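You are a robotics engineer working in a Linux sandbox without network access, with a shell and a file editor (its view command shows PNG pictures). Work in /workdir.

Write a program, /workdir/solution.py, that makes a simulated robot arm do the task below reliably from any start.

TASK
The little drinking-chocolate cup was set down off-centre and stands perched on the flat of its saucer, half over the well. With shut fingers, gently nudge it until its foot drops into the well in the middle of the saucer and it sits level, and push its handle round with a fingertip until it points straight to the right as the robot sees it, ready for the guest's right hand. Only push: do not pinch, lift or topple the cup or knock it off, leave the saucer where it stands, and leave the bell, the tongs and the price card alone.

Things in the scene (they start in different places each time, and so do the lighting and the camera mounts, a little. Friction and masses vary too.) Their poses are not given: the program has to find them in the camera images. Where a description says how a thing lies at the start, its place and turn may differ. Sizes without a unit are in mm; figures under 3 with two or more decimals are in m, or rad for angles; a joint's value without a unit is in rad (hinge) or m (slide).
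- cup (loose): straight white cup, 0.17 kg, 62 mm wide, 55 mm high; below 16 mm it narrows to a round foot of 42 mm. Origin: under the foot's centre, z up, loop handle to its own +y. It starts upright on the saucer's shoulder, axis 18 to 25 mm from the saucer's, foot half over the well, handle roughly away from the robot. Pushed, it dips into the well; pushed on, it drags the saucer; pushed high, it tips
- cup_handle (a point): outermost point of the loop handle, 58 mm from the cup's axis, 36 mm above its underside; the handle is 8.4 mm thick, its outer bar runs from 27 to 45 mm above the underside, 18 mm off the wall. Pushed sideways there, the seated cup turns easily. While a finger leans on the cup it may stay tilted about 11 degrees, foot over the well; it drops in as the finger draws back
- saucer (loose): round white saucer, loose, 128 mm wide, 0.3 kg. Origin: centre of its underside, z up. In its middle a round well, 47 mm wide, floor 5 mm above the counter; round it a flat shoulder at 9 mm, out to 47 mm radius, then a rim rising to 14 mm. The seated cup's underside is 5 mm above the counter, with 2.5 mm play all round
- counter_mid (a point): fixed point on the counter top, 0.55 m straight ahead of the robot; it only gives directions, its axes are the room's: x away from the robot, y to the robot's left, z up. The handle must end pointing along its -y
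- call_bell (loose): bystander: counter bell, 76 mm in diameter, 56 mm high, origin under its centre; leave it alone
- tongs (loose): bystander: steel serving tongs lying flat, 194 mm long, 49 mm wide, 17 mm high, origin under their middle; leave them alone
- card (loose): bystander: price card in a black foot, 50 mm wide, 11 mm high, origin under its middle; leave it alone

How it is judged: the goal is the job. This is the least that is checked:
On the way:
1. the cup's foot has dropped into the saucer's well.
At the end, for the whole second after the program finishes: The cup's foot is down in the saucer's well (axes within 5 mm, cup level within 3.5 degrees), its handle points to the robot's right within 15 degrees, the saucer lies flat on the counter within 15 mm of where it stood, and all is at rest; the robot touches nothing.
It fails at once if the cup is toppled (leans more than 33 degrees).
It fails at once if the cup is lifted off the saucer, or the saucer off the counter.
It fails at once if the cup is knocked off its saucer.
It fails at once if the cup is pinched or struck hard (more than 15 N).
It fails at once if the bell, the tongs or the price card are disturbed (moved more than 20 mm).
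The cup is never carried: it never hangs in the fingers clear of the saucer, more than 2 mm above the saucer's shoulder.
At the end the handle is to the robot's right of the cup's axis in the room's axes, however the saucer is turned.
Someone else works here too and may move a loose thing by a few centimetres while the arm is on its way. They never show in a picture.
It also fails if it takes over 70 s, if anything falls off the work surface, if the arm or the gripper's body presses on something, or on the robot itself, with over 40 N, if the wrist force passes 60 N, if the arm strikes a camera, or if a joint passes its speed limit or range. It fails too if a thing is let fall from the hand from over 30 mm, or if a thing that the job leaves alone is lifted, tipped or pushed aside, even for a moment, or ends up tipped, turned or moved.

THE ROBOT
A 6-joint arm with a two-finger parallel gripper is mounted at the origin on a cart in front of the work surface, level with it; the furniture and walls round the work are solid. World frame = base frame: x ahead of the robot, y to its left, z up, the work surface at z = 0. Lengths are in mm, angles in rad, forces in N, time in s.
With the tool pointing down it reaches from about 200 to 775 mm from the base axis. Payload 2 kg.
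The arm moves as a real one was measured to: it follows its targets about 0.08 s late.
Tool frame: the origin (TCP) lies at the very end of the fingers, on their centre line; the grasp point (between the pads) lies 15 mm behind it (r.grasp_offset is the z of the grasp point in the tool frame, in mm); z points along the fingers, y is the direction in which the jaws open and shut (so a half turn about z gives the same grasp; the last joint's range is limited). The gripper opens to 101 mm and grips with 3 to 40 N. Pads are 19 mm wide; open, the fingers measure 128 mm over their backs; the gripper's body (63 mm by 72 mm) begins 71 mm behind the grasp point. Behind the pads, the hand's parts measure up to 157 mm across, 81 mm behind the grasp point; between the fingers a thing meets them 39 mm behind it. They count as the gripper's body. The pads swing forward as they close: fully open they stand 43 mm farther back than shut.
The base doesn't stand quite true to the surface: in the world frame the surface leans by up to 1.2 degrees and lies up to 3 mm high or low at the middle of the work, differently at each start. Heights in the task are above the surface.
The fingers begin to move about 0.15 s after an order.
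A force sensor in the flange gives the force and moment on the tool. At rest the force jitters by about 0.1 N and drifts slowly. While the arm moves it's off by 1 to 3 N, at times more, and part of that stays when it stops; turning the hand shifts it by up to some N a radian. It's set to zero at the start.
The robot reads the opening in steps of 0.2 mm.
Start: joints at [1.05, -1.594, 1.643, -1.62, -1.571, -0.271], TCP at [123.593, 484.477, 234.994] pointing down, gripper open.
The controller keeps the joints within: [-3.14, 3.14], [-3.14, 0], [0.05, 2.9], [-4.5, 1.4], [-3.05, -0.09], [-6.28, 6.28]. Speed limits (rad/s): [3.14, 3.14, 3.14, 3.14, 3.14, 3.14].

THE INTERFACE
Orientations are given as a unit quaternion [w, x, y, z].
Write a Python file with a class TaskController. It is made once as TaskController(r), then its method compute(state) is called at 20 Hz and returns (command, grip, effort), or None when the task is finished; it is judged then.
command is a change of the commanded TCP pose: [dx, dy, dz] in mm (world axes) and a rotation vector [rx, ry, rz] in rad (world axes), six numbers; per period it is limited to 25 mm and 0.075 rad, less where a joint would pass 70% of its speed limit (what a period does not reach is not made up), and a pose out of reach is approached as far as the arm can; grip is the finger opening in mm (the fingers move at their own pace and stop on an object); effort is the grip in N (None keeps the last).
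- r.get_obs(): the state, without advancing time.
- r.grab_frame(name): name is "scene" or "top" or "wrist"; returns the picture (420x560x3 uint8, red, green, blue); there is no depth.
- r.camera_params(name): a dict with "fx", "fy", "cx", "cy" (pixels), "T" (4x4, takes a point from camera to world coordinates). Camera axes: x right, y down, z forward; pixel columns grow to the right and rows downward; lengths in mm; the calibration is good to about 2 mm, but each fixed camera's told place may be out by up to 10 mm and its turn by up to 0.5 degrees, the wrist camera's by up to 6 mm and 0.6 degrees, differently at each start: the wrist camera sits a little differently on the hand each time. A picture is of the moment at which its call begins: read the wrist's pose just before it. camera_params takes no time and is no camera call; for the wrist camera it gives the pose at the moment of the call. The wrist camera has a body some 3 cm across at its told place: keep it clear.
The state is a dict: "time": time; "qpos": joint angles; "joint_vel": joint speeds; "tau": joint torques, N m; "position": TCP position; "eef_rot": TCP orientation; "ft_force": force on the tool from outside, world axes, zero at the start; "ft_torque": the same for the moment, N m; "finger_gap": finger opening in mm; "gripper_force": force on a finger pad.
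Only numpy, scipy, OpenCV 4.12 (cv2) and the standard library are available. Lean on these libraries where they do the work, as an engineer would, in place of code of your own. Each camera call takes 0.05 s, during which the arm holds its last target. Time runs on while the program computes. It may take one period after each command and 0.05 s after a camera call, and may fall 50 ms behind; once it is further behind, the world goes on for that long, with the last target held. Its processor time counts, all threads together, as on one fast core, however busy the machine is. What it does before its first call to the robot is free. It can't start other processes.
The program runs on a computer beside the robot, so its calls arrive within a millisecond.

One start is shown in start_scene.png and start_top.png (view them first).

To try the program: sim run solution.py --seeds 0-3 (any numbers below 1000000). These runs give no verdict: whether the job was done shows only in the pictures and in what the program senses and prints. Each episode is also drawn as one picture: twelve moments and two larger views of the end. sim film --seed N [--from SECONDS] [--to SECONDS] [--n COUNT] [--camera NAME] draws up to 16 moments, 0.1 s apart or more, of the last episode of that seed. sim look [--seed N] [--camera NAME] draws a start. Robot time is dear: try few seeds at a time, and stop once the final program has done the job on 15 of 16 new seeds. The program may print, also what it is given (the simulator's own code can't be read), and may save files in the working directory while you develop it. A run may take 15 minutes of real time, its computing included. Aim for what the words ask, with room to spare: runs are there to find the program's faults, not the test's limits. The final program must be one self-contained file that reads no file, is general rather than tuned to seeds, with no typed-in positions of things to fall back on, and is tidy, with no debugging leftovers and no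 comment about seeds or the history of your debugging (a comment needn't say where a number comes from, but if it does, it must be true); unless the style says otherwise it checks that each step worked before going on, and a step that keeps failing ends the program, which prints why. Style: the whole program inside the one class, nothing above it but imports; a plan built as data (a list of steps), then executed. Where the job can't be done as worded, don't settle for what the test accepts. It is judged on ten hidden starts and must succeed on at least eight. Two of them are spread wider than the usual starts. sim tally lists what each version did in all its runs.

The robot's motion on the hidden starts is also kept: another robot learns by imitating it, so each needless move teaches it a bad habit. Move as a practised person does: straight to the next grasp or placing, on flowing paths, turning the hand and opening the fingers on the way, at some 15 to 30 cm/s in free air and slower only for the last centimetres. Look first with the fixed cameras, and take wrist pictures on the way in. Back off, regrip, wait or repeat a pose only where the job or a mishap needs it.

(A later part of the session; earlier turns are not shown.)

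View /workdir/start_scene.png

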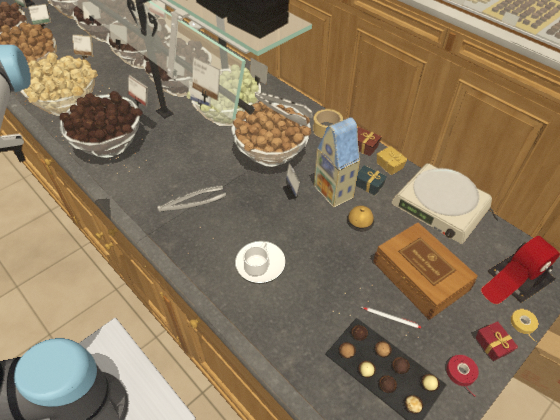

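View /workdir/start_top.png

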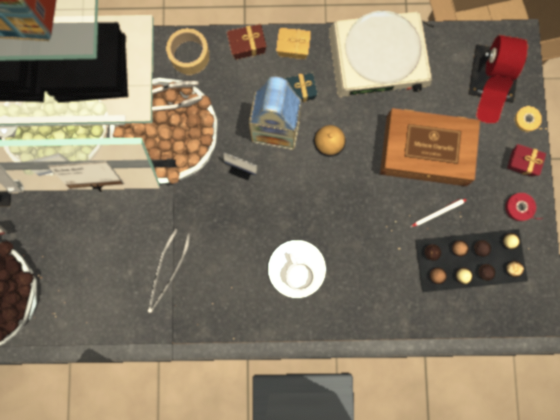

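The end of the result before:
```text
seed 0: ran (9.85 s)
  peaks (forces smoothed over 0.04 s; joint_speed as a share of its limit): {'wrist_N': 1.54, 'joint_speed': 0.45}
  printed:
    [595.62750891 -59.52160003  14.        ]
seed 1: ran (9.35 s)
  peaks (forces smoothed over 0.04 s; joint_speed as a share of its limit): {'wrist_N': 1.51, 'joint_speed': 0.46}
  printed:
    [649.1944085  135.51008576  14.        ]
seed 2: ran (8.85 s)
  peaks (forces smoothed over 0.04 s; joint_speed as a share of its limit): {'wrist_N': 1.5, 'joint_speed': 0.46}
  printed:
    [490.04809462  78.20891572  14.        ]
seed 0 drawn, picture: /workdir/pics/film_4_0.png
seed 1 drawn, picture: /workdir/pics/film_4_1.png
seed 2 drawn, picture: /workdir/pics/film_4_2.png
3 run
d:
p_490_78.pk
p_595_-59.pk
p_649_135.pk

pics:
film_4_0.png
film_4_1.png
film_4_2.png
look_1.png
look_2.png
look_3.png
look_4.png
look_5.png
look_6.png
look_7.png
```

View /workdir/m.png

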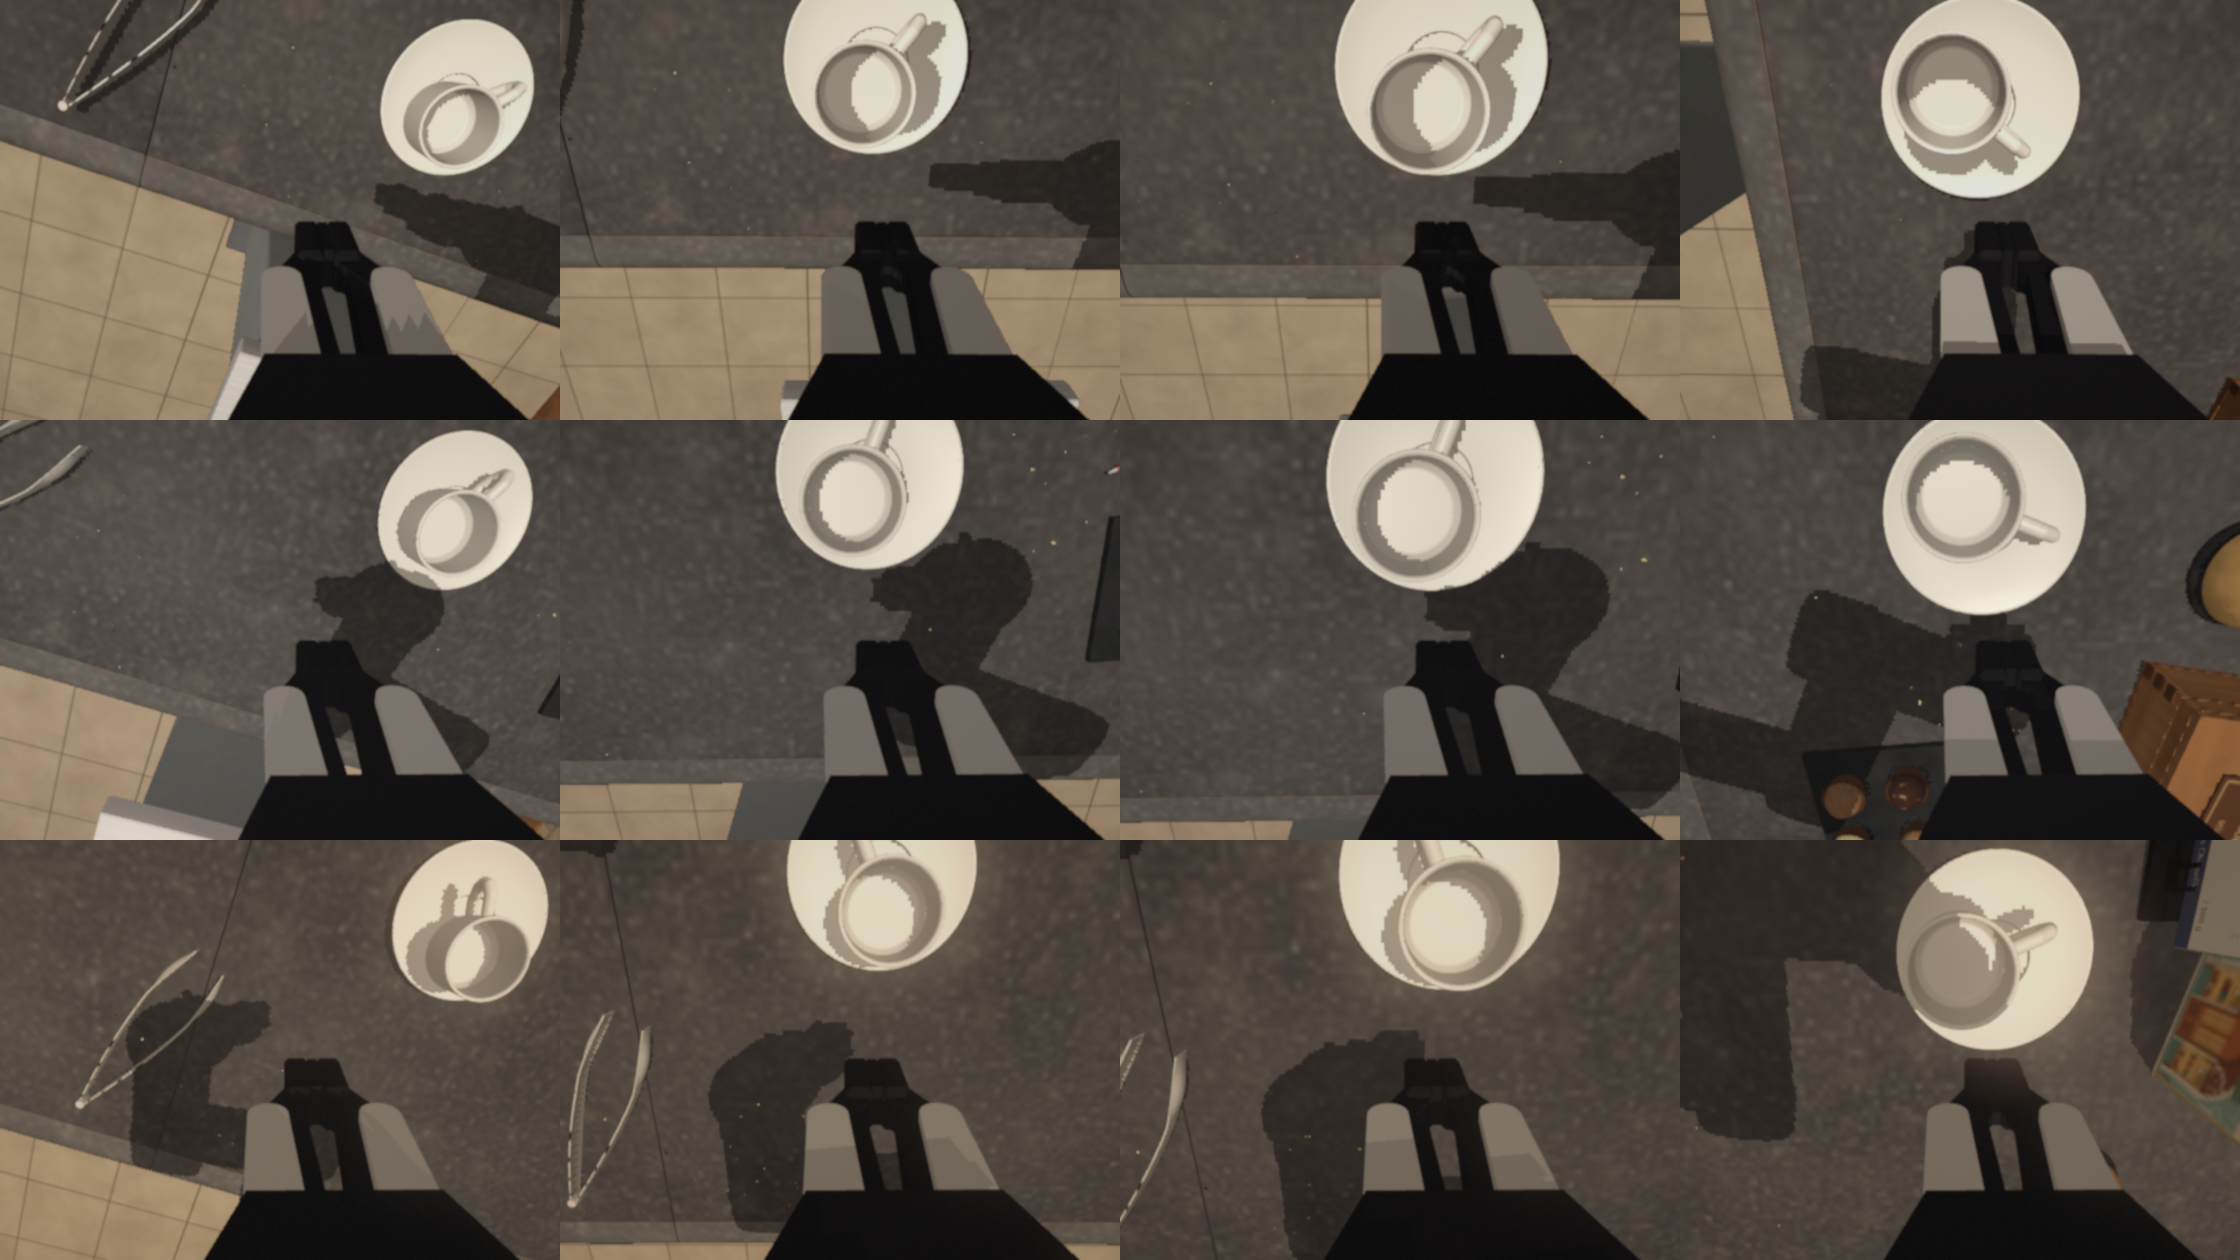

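```bash
cd /workdir; python3 -c "
import pickle,glob,cv2,numpy as np
np.set_printoptions(precision=3,suppress=True)
from scipy.spatial.transform import Rotation as R
rows=[]
for f in sorted(glob.glob('d/p_*')):
    A=pickle.load(open(f,'rb'))
    L=[l for l in A if l['cam']=='wrist']
    for l in L[2:3]:
        Rt=R.from_quat(l['st']['eef_rot'],scalar_first=True).as_matrix()
        print({k:v for k,v in l['cp'].items() if k!='T'},Rt.T@(l['cp']['T'][:3,3]-l['st']['position']),R.from_matrix(Rt.T@l['cp']['T'][:3,:3]).as_euler('xyz',degrees=True),l['st']['finger_gap'],l['st']['position'])
    print([l['st']['ft_force'] for l in L])
    z=lambda a,k:cv2.resize(a,None,fx=k,fy=k,interpolation=cv2.INTER_CUBIC)
    rows.append(np.hstack([z(L[1]['im'][:200,360:560],3),z(L[4]['im'][:200,200:420],3),z(L[4]['im'][200:300,270:380],6)]))
cv2.imwrite('m.png',np.vstack(rows)[...,::-1])"
```

View /workdir/m.png

View /workdir/pics/film_4_1.png

```text
{'fx': 378.5427529346317, 'fy': 378.5427529346317, 'cx': 276.50406984587374, 'cy': 204.65548765939783} [  80.716  -19.863 -173.758] [-21.357   0.018  89.97 ] -0.0 [400.051  78.167 119.991]
[array([ 0.05 , -0.056, -0.146]), array([-1.088, -0.824,  0.35 ]), array([-1.677, -0.547,  0.351]), array([-0.707, -0.468,  0.741]), array([ 0.043, -0.058, -0.364]), array([-0.423, -0.174, -0.073])]
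{'fx': 378.5427529346317, 'fy': 378.5427529346317, 'cx': 276.50406984587374, 'cy': 204.65548765939783} [  80.713  -19.847 -173.777] [-21.355   0.019  89.971] -0.0 [505.588 -59.526 119.965]
[array([-0.009, -0.105,  0.042]), array([ 3.395, -2.733, -0.561]), array([ 4.169, -4.639, -0.141]), array([ 4.154, -4.79 , -0.183]), array([-1.713,  0.208, -0.235]), array([-2.069, -0.111,  0.521])]
{'fx': 378.5427529346317, 'fy': 378.5427529346317, 'cx': 276.50406984587374, 'cy': 204.65548765939783} [  80.684  -19.876 -173.736] [-21.363   0.018  89.97 ] -0.0 [559.226 135.441 119.998]
[array([ 0.183, -0.026,  0.046]), array([-3.573, -0.111,  0.207]), array([-4.755,  0.845,  0.228]), array([-4.387, -0.087,  0.768]), array([ 0.943,  1.331, -0.238]), array([0.896, 0.404, 0.352])]
```

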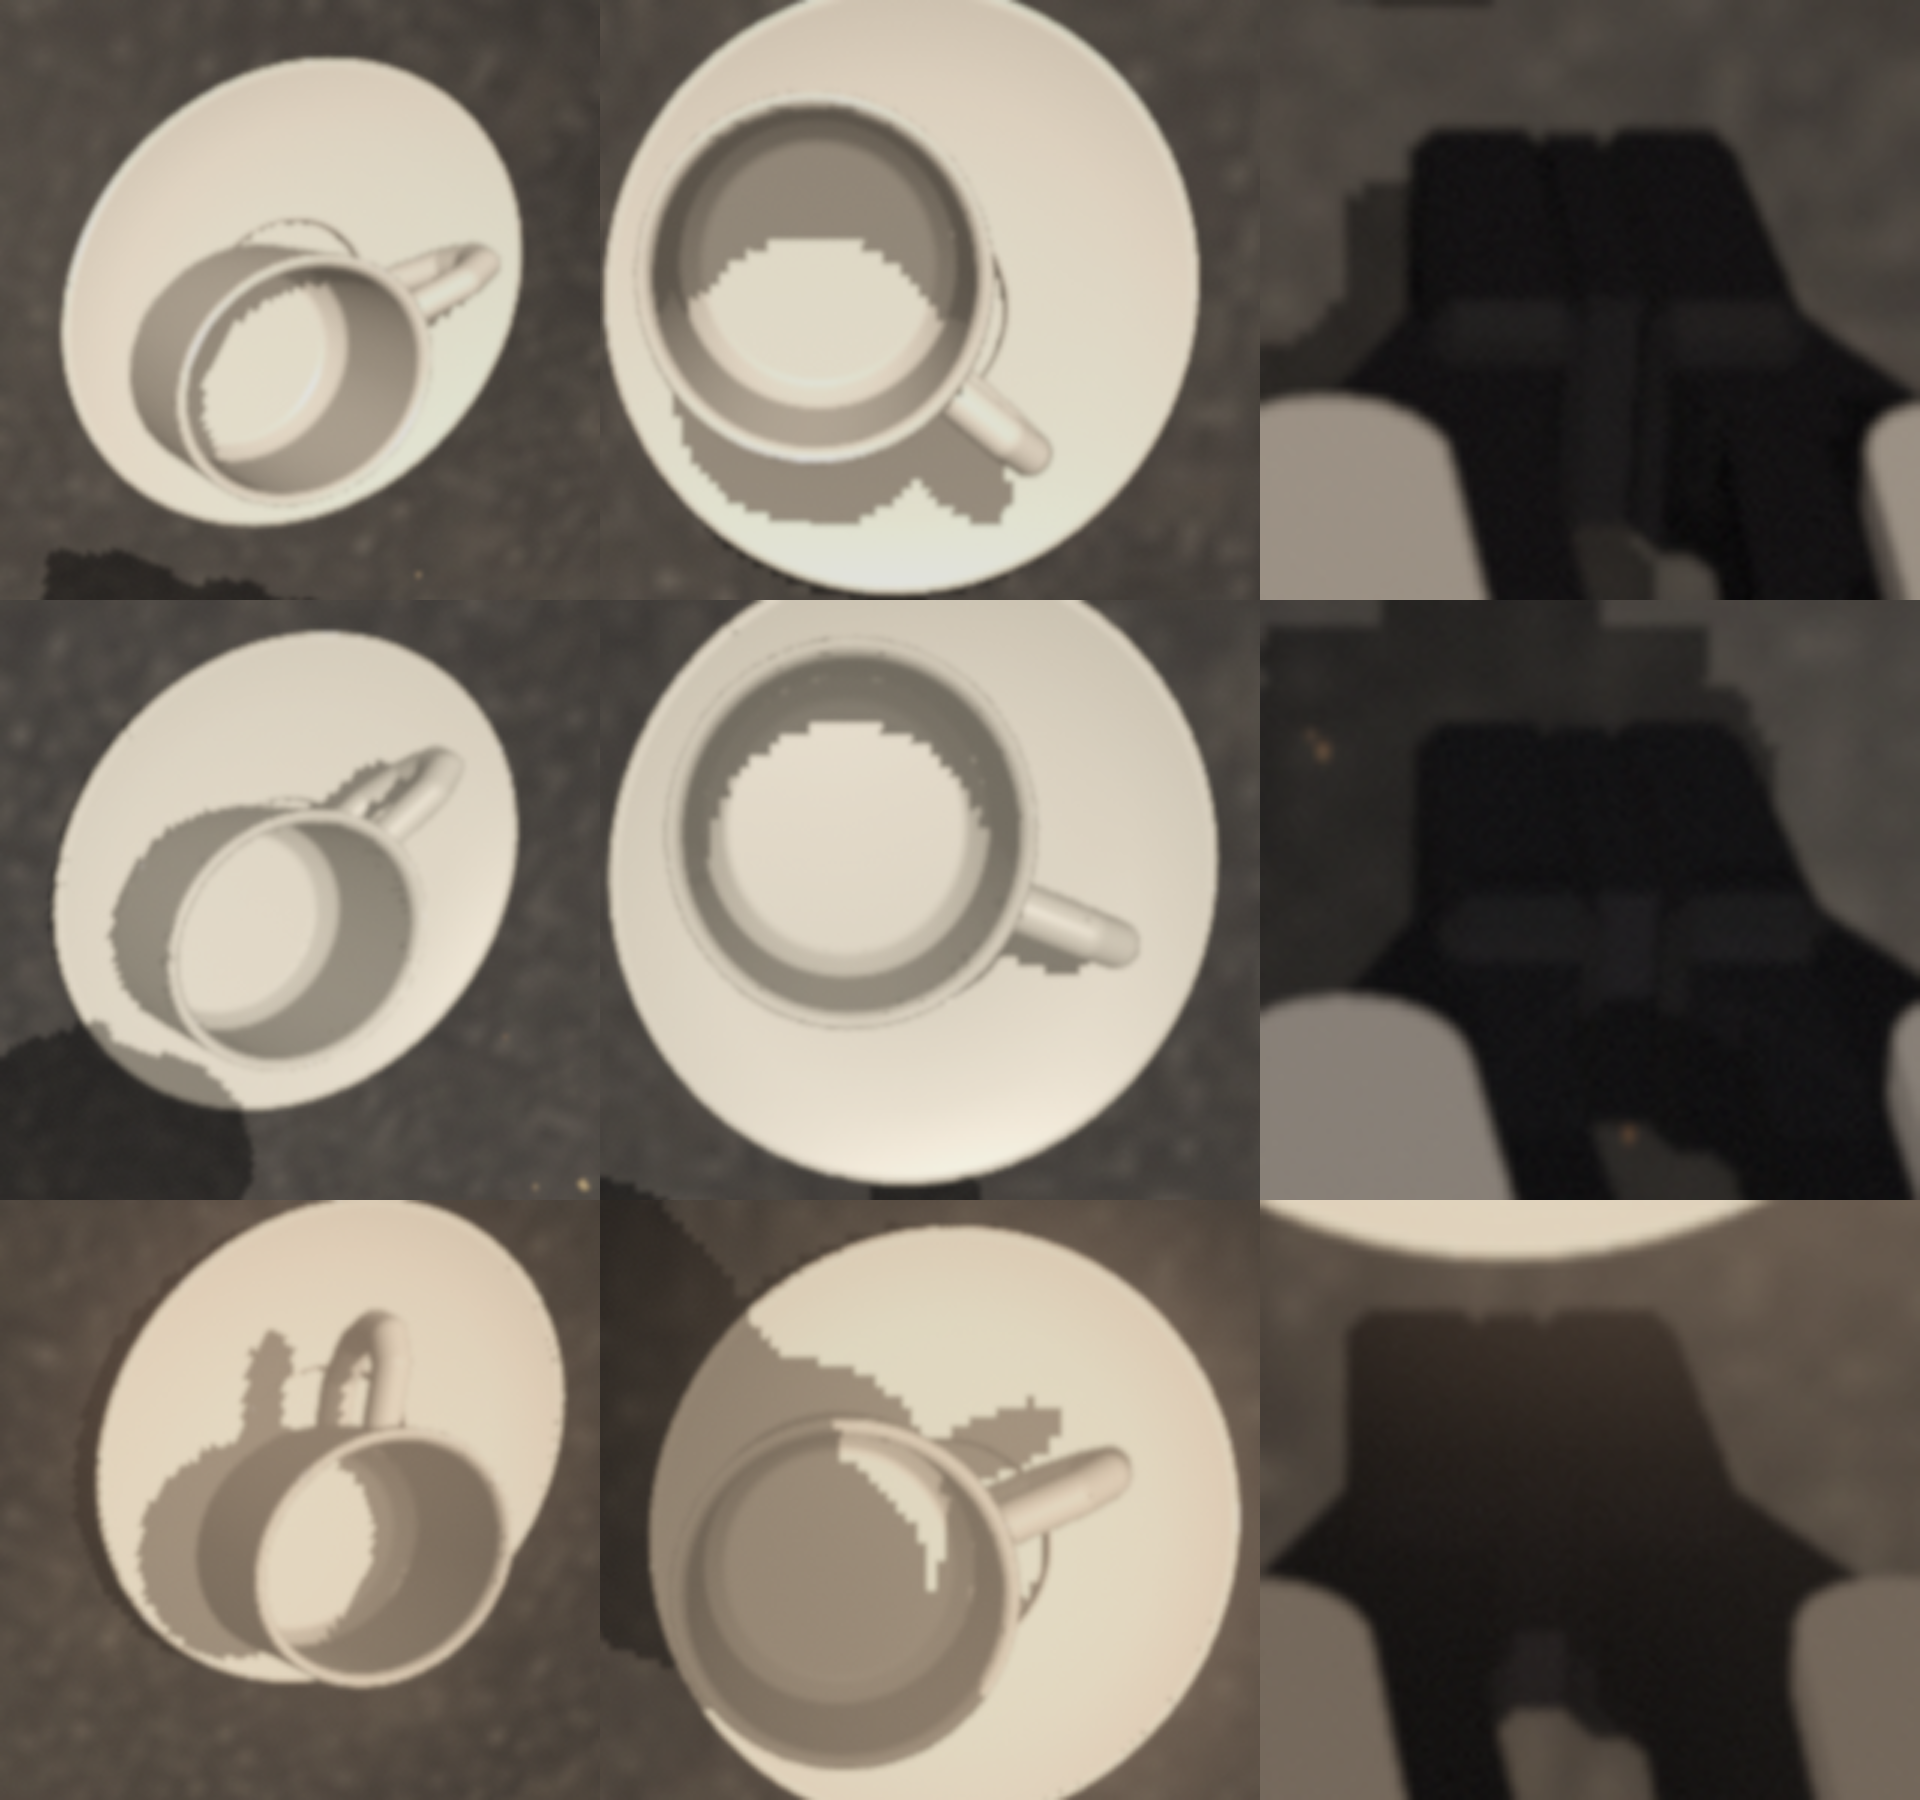

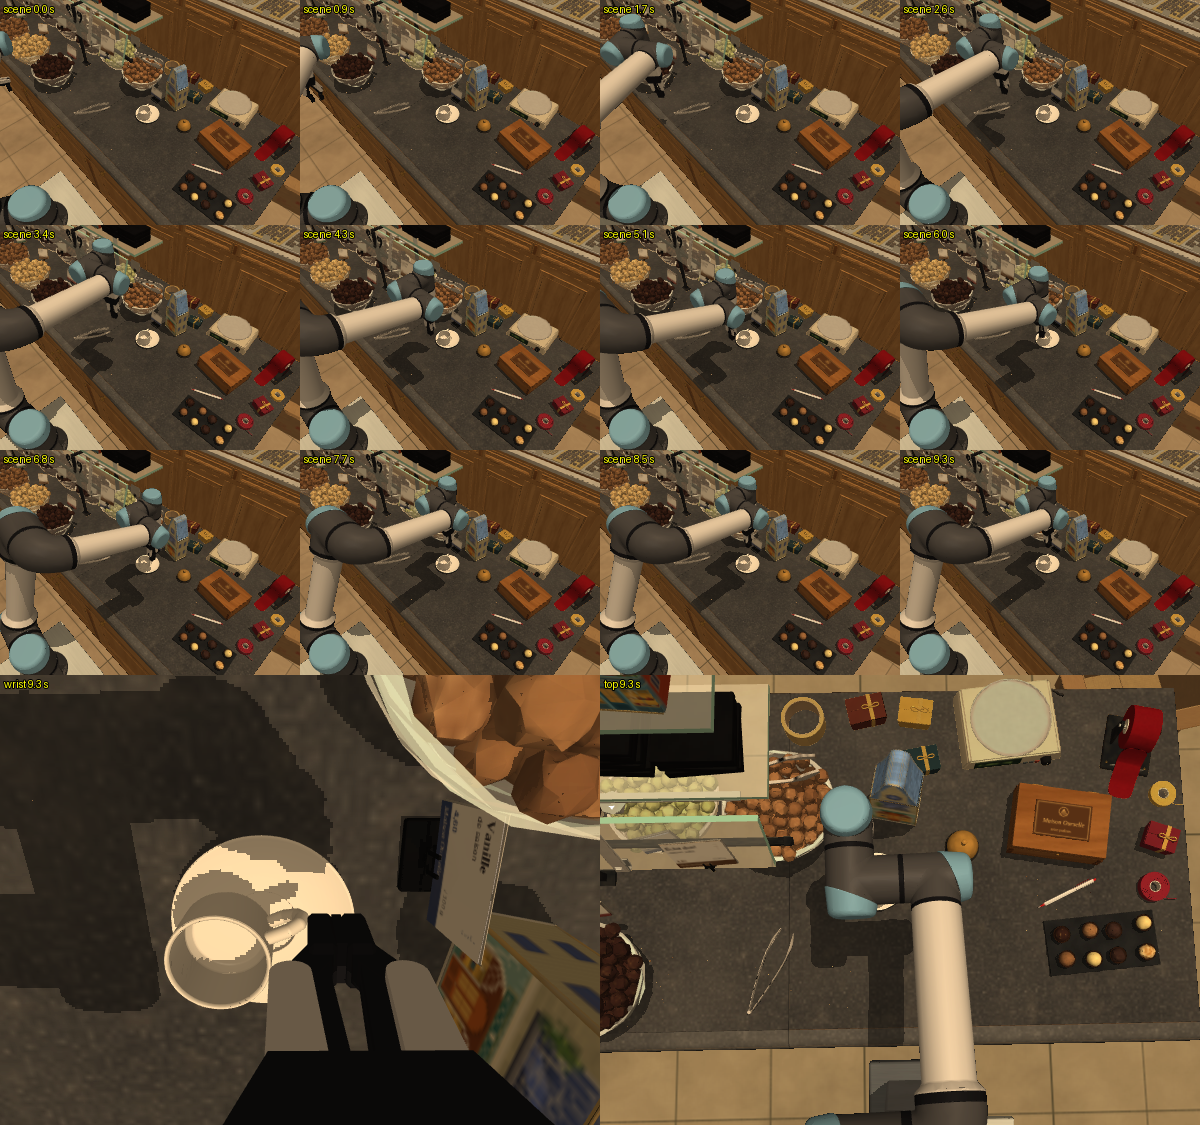

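```bash
cd /workdir; python3 -c "
import pickle,glob,cv2,numpy as np
A=pickle.load(open('d/p_595_-59.pk','rb'))
z=lambda a,k:cv2.resize(a,None,fx=k,fy=k,interpolation=cv2.INTER_CUBIC)
cv2.imwrite('m.png',np.hstack([z(A[0]['im'][:220,100:340],4),z(A[1]['im'][:220,140:380],4)])[...,::-1])
rows=[]
for f in sorted(glob.glob('d/p_*')):
    A=pickle.load(open(f,'rb')); r=[]
    for l in A[4::2]:
        T=l['cp']['T'];q=T[:3,:3].T@(l['st']['position']-T[:3,3]);u=int(q[0]/q[2]*l['cp']['fx']+l['cp']['cx']);v=int(q[1]/q[2]*l['cp']['fx']+l['cp']['cy'])
        r.append(z((255*(l['im'][v-50:v+15,u-30:u+30]/255)**.55).astype('uint8'),6))
    rows.append(np.hstack(r))
cv2.imwrite('m2.png',np.vstack(rows)[...,::-1])
W=[(255*(pickle.load(open(f,'rb'))[k]['im'][190:]/255)**.5).astype('uint8') for f in sorted(glob.glob('d/p_*'))[:2] for k in (2,5)]
cv2.imwrite('m3.png',z(np.vstack([np.hstack(W[:2]),np.hstack(W[2:])]),1.75)[...,::-1])
"
```

View /workdir/m.png

View /workdir/m2.png

View /workdir/m3.png

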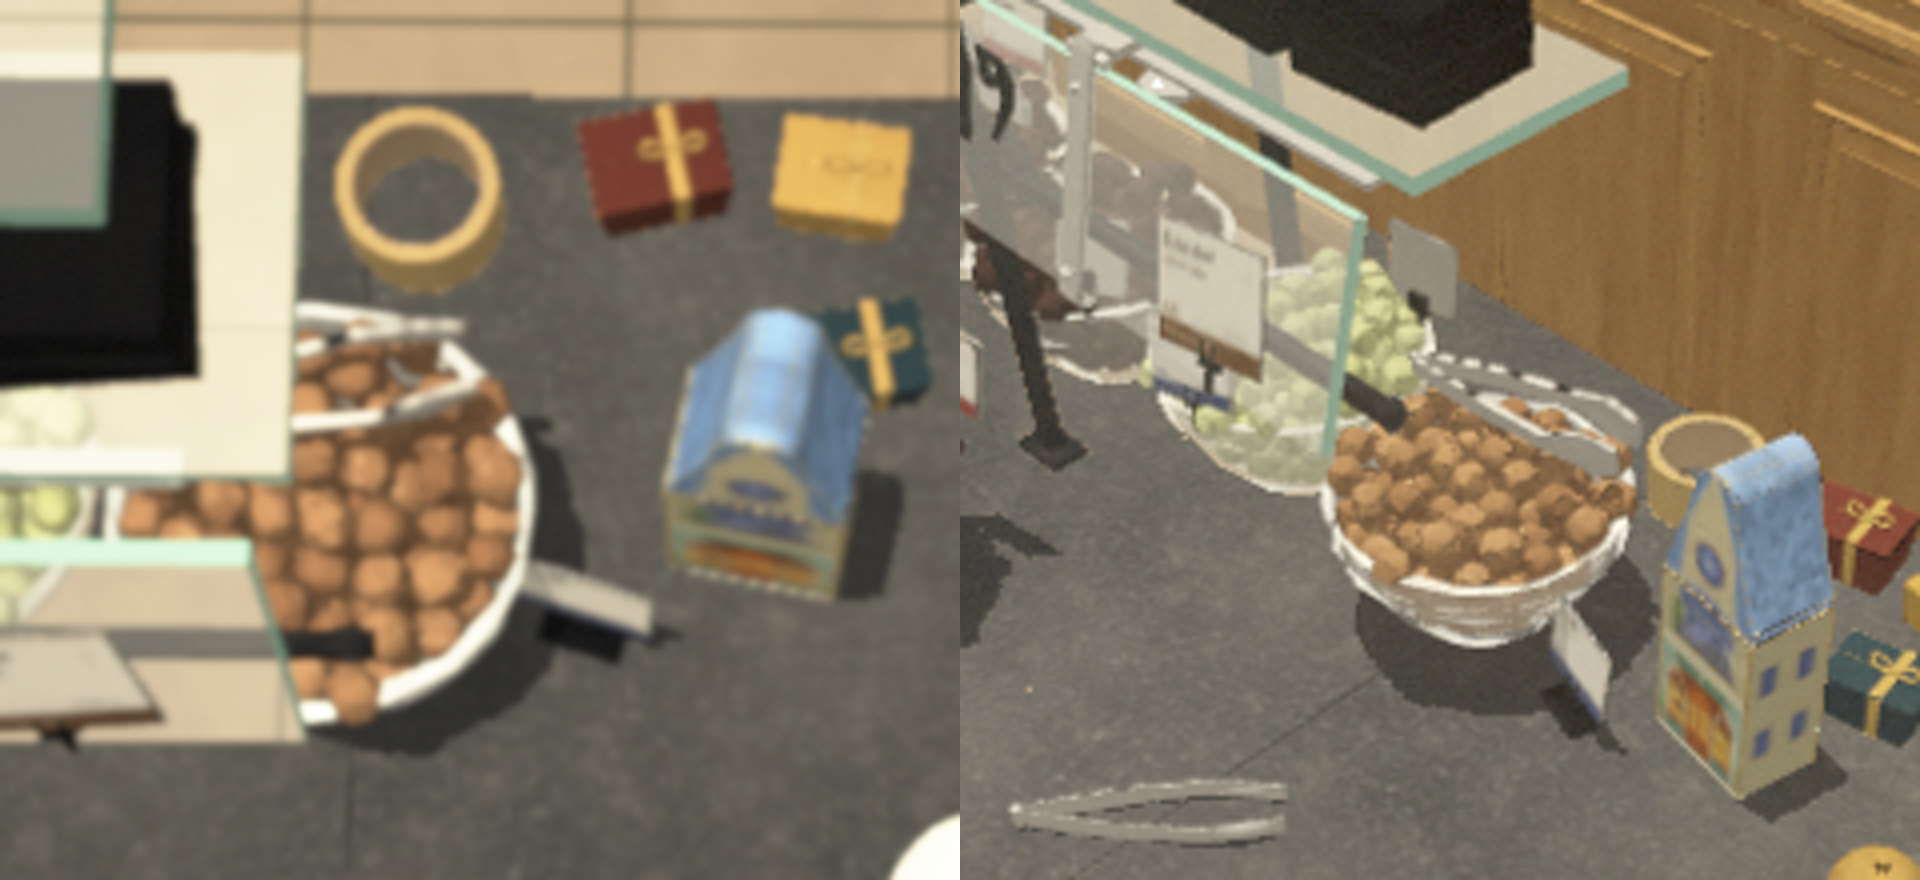

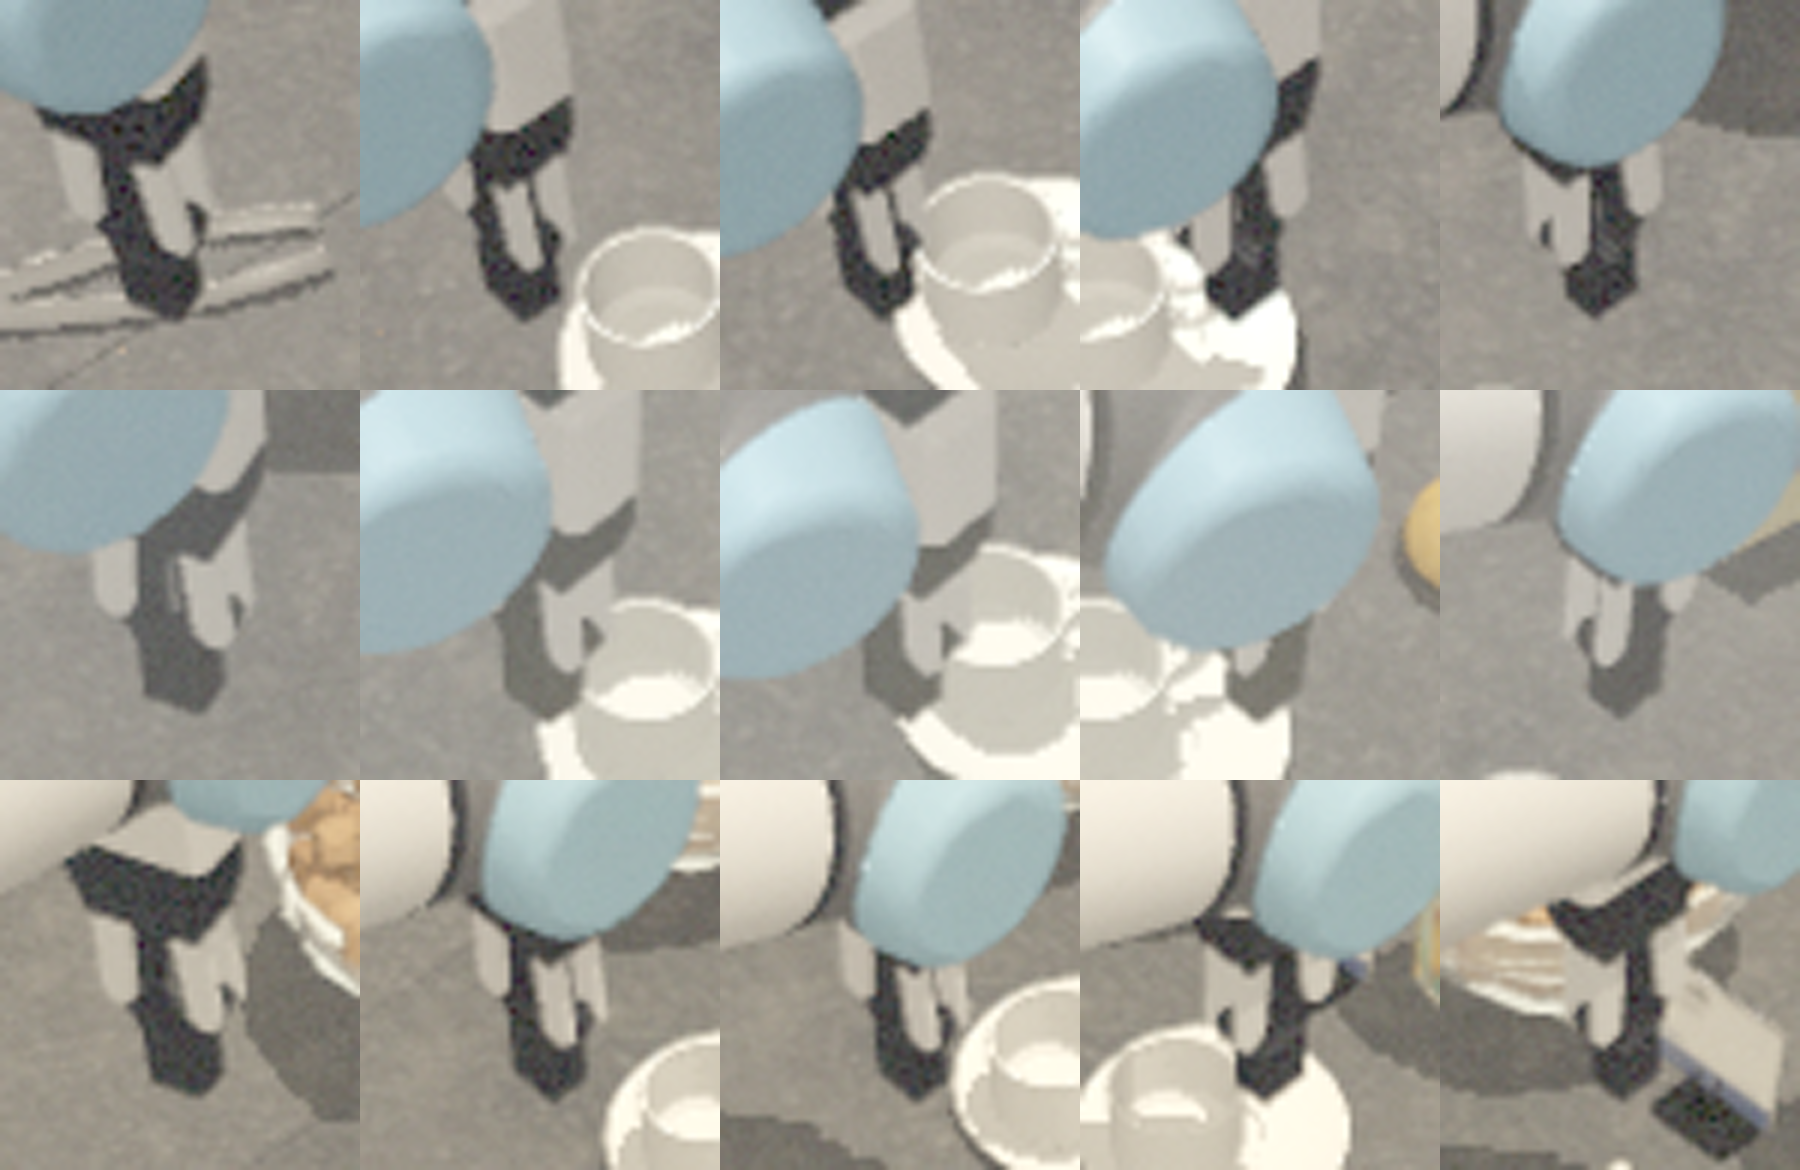

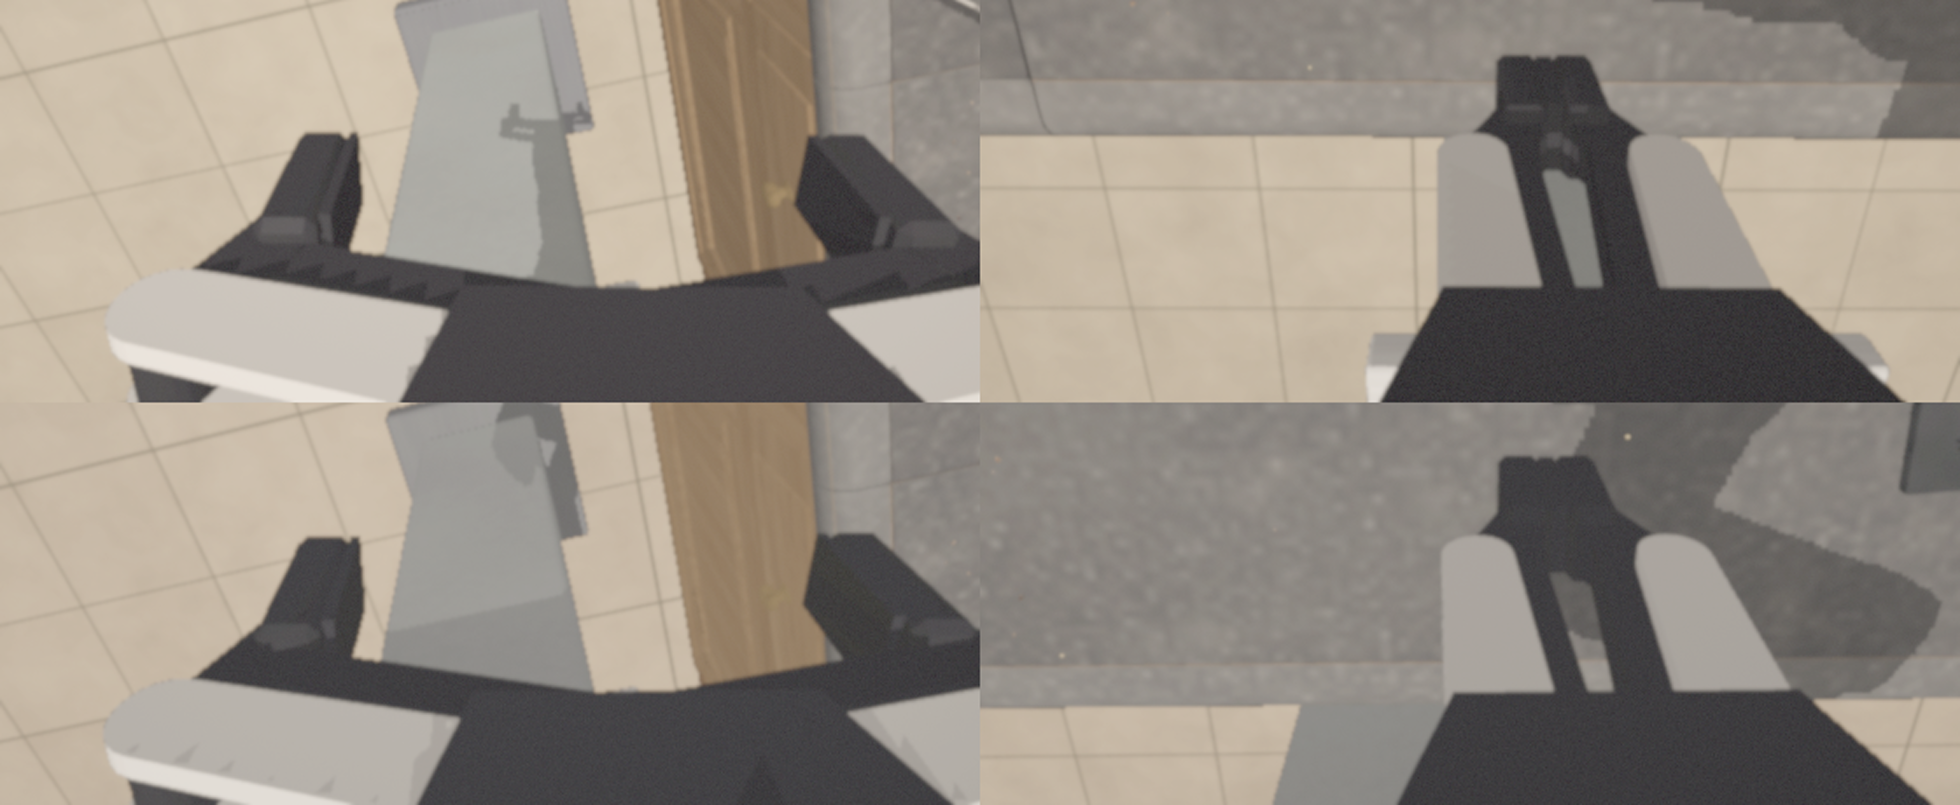

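```bash
cd /workdir; cat > lib.py <<'E'
import pickle,glob,cv2,numpy as np
from scipy.spatial.transform import Rotation as R
from scipy.optimize import least_squares
np.set_printoptions(precision=2,suppress=True,linewidth=160)
def ray(cp,u,v):
    d=cp['T'][:3,:3]@[(u-cp['cx'])/cp['fx'],(v-cp['cy'])/cp['fy'],1]; return cp['T'][:3,3],d/np.linalg.norm(d)
def proj(cp,P):
    q=(P-cp['T'][:3,3])@cp['T'][:3,:3]; return q[...,:2]/q[...,2:]*cp['fx']+[cp['cx'],cp['cy']]
def samp(g,uv): 
    uv=uv.astype('f4'); return cv2.remap(g,uv[...,0],uv[...,1],cv2.INTER_LINEAR,borderValue=np.nan)
def lg(im): return np.log(im.astype('f4').mean(2)+10)
def ringsearch(g,cp,c,rad,sign,span,step):
    n=int((span+rad+3)/step); a=np.arange(-n,n+1)*step
    X,Y=np.meshgrid(a,a); im=samp(g,proj(cp,c+np.dstack([X,Y,0*X])))
    gx,gy=[np.clip(np.nan_to_num(k),-.15,.15) for k in np.gradient(im)[::-1]]
    m=int((rad+3)/step); a=np.arange(-m,m+1)*step; X,Y=np.meshgrid(a,a); r=np.hypot(X,Y)+1e-6
    w=np.exp(-.5*((r-rad)/step)**2)*sign/r
    S=cv2.matchTemplate(gx,(w*X).astype('f4'),cv2.TM_CCORR)+cv2.matchTemplate(gy,(w*Y).astype('f4'),cv2.TM_CCORR)
    j,i=np.unravel_index(S.argmax(),S.shape); return c+[(i-n+m)*step,(j-n+m)*step,0]
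def edges(g,cp,c,rad,sign,w,th):
    a=np.linspace(0,2*np.pi,120,endpoint=False); e=np.c_[np.cos(a),np.sin(a),0*a]
    rs=rad+np.arange(-w,w+.01,.25); P=samp(g,proj(cp,c+e[:,None]*rs[:,None]))
    D=sign*(cv2.GaussianBlur(P,(5,1),1)); D=(D[:,4:]-D[:,:-4]); ok=np.isfinite(D).all(1); D=np.nan_to_num(D)
    k=D.argmax(1); ok&=(k>0)&(k<D.shape[1]-1)&(D.max(1)>th); i=np.flatnonzero(ok); k=k[i]
    l,m,r=D[i,k-1],D[i,k],D[i,k+1]; rr=rs[k+2]+.25*.5*(l-r)/(l-2*m+r-1e-9)
    return proj(cp,c+e[i]*rr[:,None])
def rres(cp,uv,c,rad,n=np.array([0,0,1.])):
    d=np.c_[(uv-[cp['cx'],cp['cy']])/cp['fx'],np.ones(len(uv))]@cp['T'][:3,:3].T; o=cp['T'][:3,3]
    return np.linalg.norm(o+d*((c-o)@n/(d@n))[:,None]-c,axis=1)-rad
def fit(g,cp,c,rad,sign,ws,th):
    for w in ws:
        uv=edges(g,cp,c,rad,sign,w,th); s=least_squares(lambda c:rres(cp,uv,c,rad),c,loss='cauchy',f_scale=.2); c=s.x
    ok=abs(s.fun)<.5
    return c,uv[ok],s.fun[ok].std()
def tool(st):
    T=np.eye(4); T[:3,:3]=R.from_quat(st['eef_rot'],scalar_first=True).as_matrix(); T[:3,3]=st['position']; return T
E
cat > t1.py <<'E'
from lib import *
A=pickle.load(open('d/p_595_-59.pk','rb'))
for nm,a,b in (('house ridge front',(760,455),(1722,470)),('house ridge back',(785,312),(1790,435)),('house foot FR',(835,598),(1738,797)),('house foot FL',(670,565),(1657,715)),('eave FR',(848,525),(1748,640)),('glass top',(250,550),(1362,218)),('glass low',(305,742),(1330,460)),('shelf',(290,478),(1415,185)),('rod',(372,645),(1400,413)),('card',(652,600),(1610,662))):
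    o1,d1=ray(A[0]['cp'],100+a[0]/4,a[1]/4);o2,d2=ray(A[1]['cp'],140+(b[0]-960)/4,b[1]/4)
    t=np.linalg.lstsq(np.c_[d1,-d2],o2-o1)[0]; print(nm,o1+t[0]*d1,o2+t[1]*d2)
for f in sorted(glob.glob('d/p_*')):
    A=pickle.load(open(f,'rb')); c0=np.array([*map(float,f[4:-3].split('_')),14]); obs=[]
    for l in A[3::2]:
        cp=l['cp'];g=lg(l['im']); gl=l['im'].astype('f4').mean(2)/255
        c,uv,sd=fit(gl,cp,ringsearch(g,cp,c0,64,-1,40,2),64,-1,(6,3,2),.05)
        k,uv2,sd2=fit(gl,cp,ringsearch(g,cp,c+[0,0,50],28,1,35,1),28,1,(3,2,1.5),.02)
        print(c,len(uv),round(sd,2),k-c,len(uv2),round(sd2,2)); obs.append((l,uv,uv2))
    for mode in (0,1):
      def res(x):
        D=np.eye(4);D[:3,:3]=R.from_rotvec(x[3:6]/57.3).as_matrix();D[:3,3]=x[:3]; out=[]
        n=np.r_[x[13:15]/57.3,1]
        for l,uv,uv2 in obs:
            cp=dict(l['cp']);cp['T']=cp['T']@D; cp['fx']*=1+x[15]/100*mode; cp['cx']+=x[16]*mode; cp['cy']+=x[17]*mode
            def und(uv):
                q=(uv-[cp['cx'],cp['cy']]); return uv+q*(q**2).sum(1)[:,None]/cp['fx']**2*x[18]/100*mode
            out+=[rres(cp,und(uv),x[6:9],64+x[19]*mode,n),rres(cp,und(uv2),x[9:12],x[12],n)]
        return np.concatenate(out+[x[:3]/30,x[3:6]/10,x[15:]/100])
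      s=least_squares(res,np.r_[np.zeros(6),c,k,28,np.zeros(7)],loss='soft_l1',f_scale=.2); x=s.x
      print(' cam',x[:6],'S',x[6:9],'cup',x[9:12]-x[6:9],x[12:13],'tilt',x[13:15],'intr',x[15:],s.fun.std())
E
python3 t1.py
```

```text
house ridge front [793.13  76.25 265.57] [796.44  73.55 266.64]
house ridge back [865.77  63.87 264.12] [858.36  70.02 261.16]
house foot FR [788.14  30.34   5.47] [784.59  33.1    4.46]
house foot FL [808.05 127.85   7.01] [804.6  130.46   6.17]
eave FR [788.79  29.26 158.6 ] [783.6   33.38 156.93]
glass top [712.04 294.1  391.15] [708.99 296.2  390.76]
glass low [658.62 298.14 234.95] [660.4  296.96 235.06]
shelf [738.09 274.31 409.26] [736.21 275.65 408.95]
rod [698.59 260.7  270.8 ] [695.99 262.49 270.48]
card [767.19 135.3   84.71] [762.7  138.62  83.71]
[477.3   68.98  12.91] 120 0.08 [-17.53  11.47  50.2 ] 120 0.08
[476.37  71.08  11.55] 85 0.06 [-17.11  11.26  51.89] 120 0.11
[476.31  71.49  11.3 ] 85 0.11 [-16.97  11.3   51.99] 119 0.11
[485.4   69.68  11.44] 105 0.06 [-17.88  11.17  51.81] 120 0.14
[484.72  69.91  11.42] 79 0.12 [-17.25  11.77  50.94] 119 0.17
 cam [-1.66 -4.09 -1.92  0.16 -0.3  -0.48] S [481.77  74.94  11.8 ] cup [-17.5   10.7   49.68] [28.23] tilt [-0.08 -0.55] intr [0. 0. 0. 0. 0.] 0.14717958459993494
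 cam [-1.88 -4.49 -1.83  0.06 -0.18 -0.46] S [481.73  74.95   9.88] cup [-17.47  10.71  49.75] [28.24] tilt [-0.2  -0.54] intr [ 0.71  0.49  1.09  0.09 -0.03] 0.14111758487191245
[586.98 -63.6   14.53] 120 0.17 [-14.14  14.96  52.41] 86 0.13
[586.27 -61.95  15.48] 81 0.06 [-13.88  13.28  52.03] 119 0.06
[586.38 -62.08  15.33] 78 0.14 [-13.82  13.28  51.92] 118 0.08
[593.06 -63.96  15.93] 99 0.07 [-13.89  14.1   51.59] 118 0.08
[593.06 -63.77  17.34] 86 0.11 [-7.61 24.58 40.39] 42 0.21
 cam [-3.97 -2.44 -1.73  0.29  0.32  0.07] S [590.71 -59.69  16.75] cup [-14.38  13.6   48.59] [28.41] tilt [ 0.25 -0.17] intr [0. 0. 0. 0. 0.] 2.1644915155466347
 cam [-4.52 -3.14 -1.54  0.43  0.45  0.08] S [590.61 -59.69  13.14] cup [-14.33  13.65  48.39] [28.54] tilt [-0.08 -0.38] intr [ 1.4   0.08 -0.08  0.   -0.03] 2.1067358013693904
[652.33 123.37  12.93] 86 0.24 [-21.91   0.33  53.09] 84 0.12
[653.13 125.    12.96] 73 0.09 [-21.52  -0.58  54.06] 119 0.16
[653.18 124.97  12.97] 62 0.1 [-21.38  -0.53  53.5 ] 116 0.15
[653.88 118.76  13.33] 120 0.1 [-22.1    0.19  53.54] 119 0.17
[654.23 119.46  15.75] 63 0.15 [-21.8   -0.22  50.45] 92 0.12
 cam [ 2.85 -1.51 -1.02  0.35 -0.05  0.05] S [656.72 122.28  13.55] cup [-22.12  -1.03  50.25] [28.36] tilt [0.59 0.22] intr [0. 0. 0. 0. 0.] 0.16904954723470805
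 cam [ 2.57 -1.77 -1.01  0.18 -0.16  0.07] S [656.64 122.35  12.24] cup [-22.09  -1.05  50.19] [28.37] tilt [0.42 0.4 ] intr [ 0.65 -1.2   1.54  0.7  -0.08] 0.16112148235204835
```

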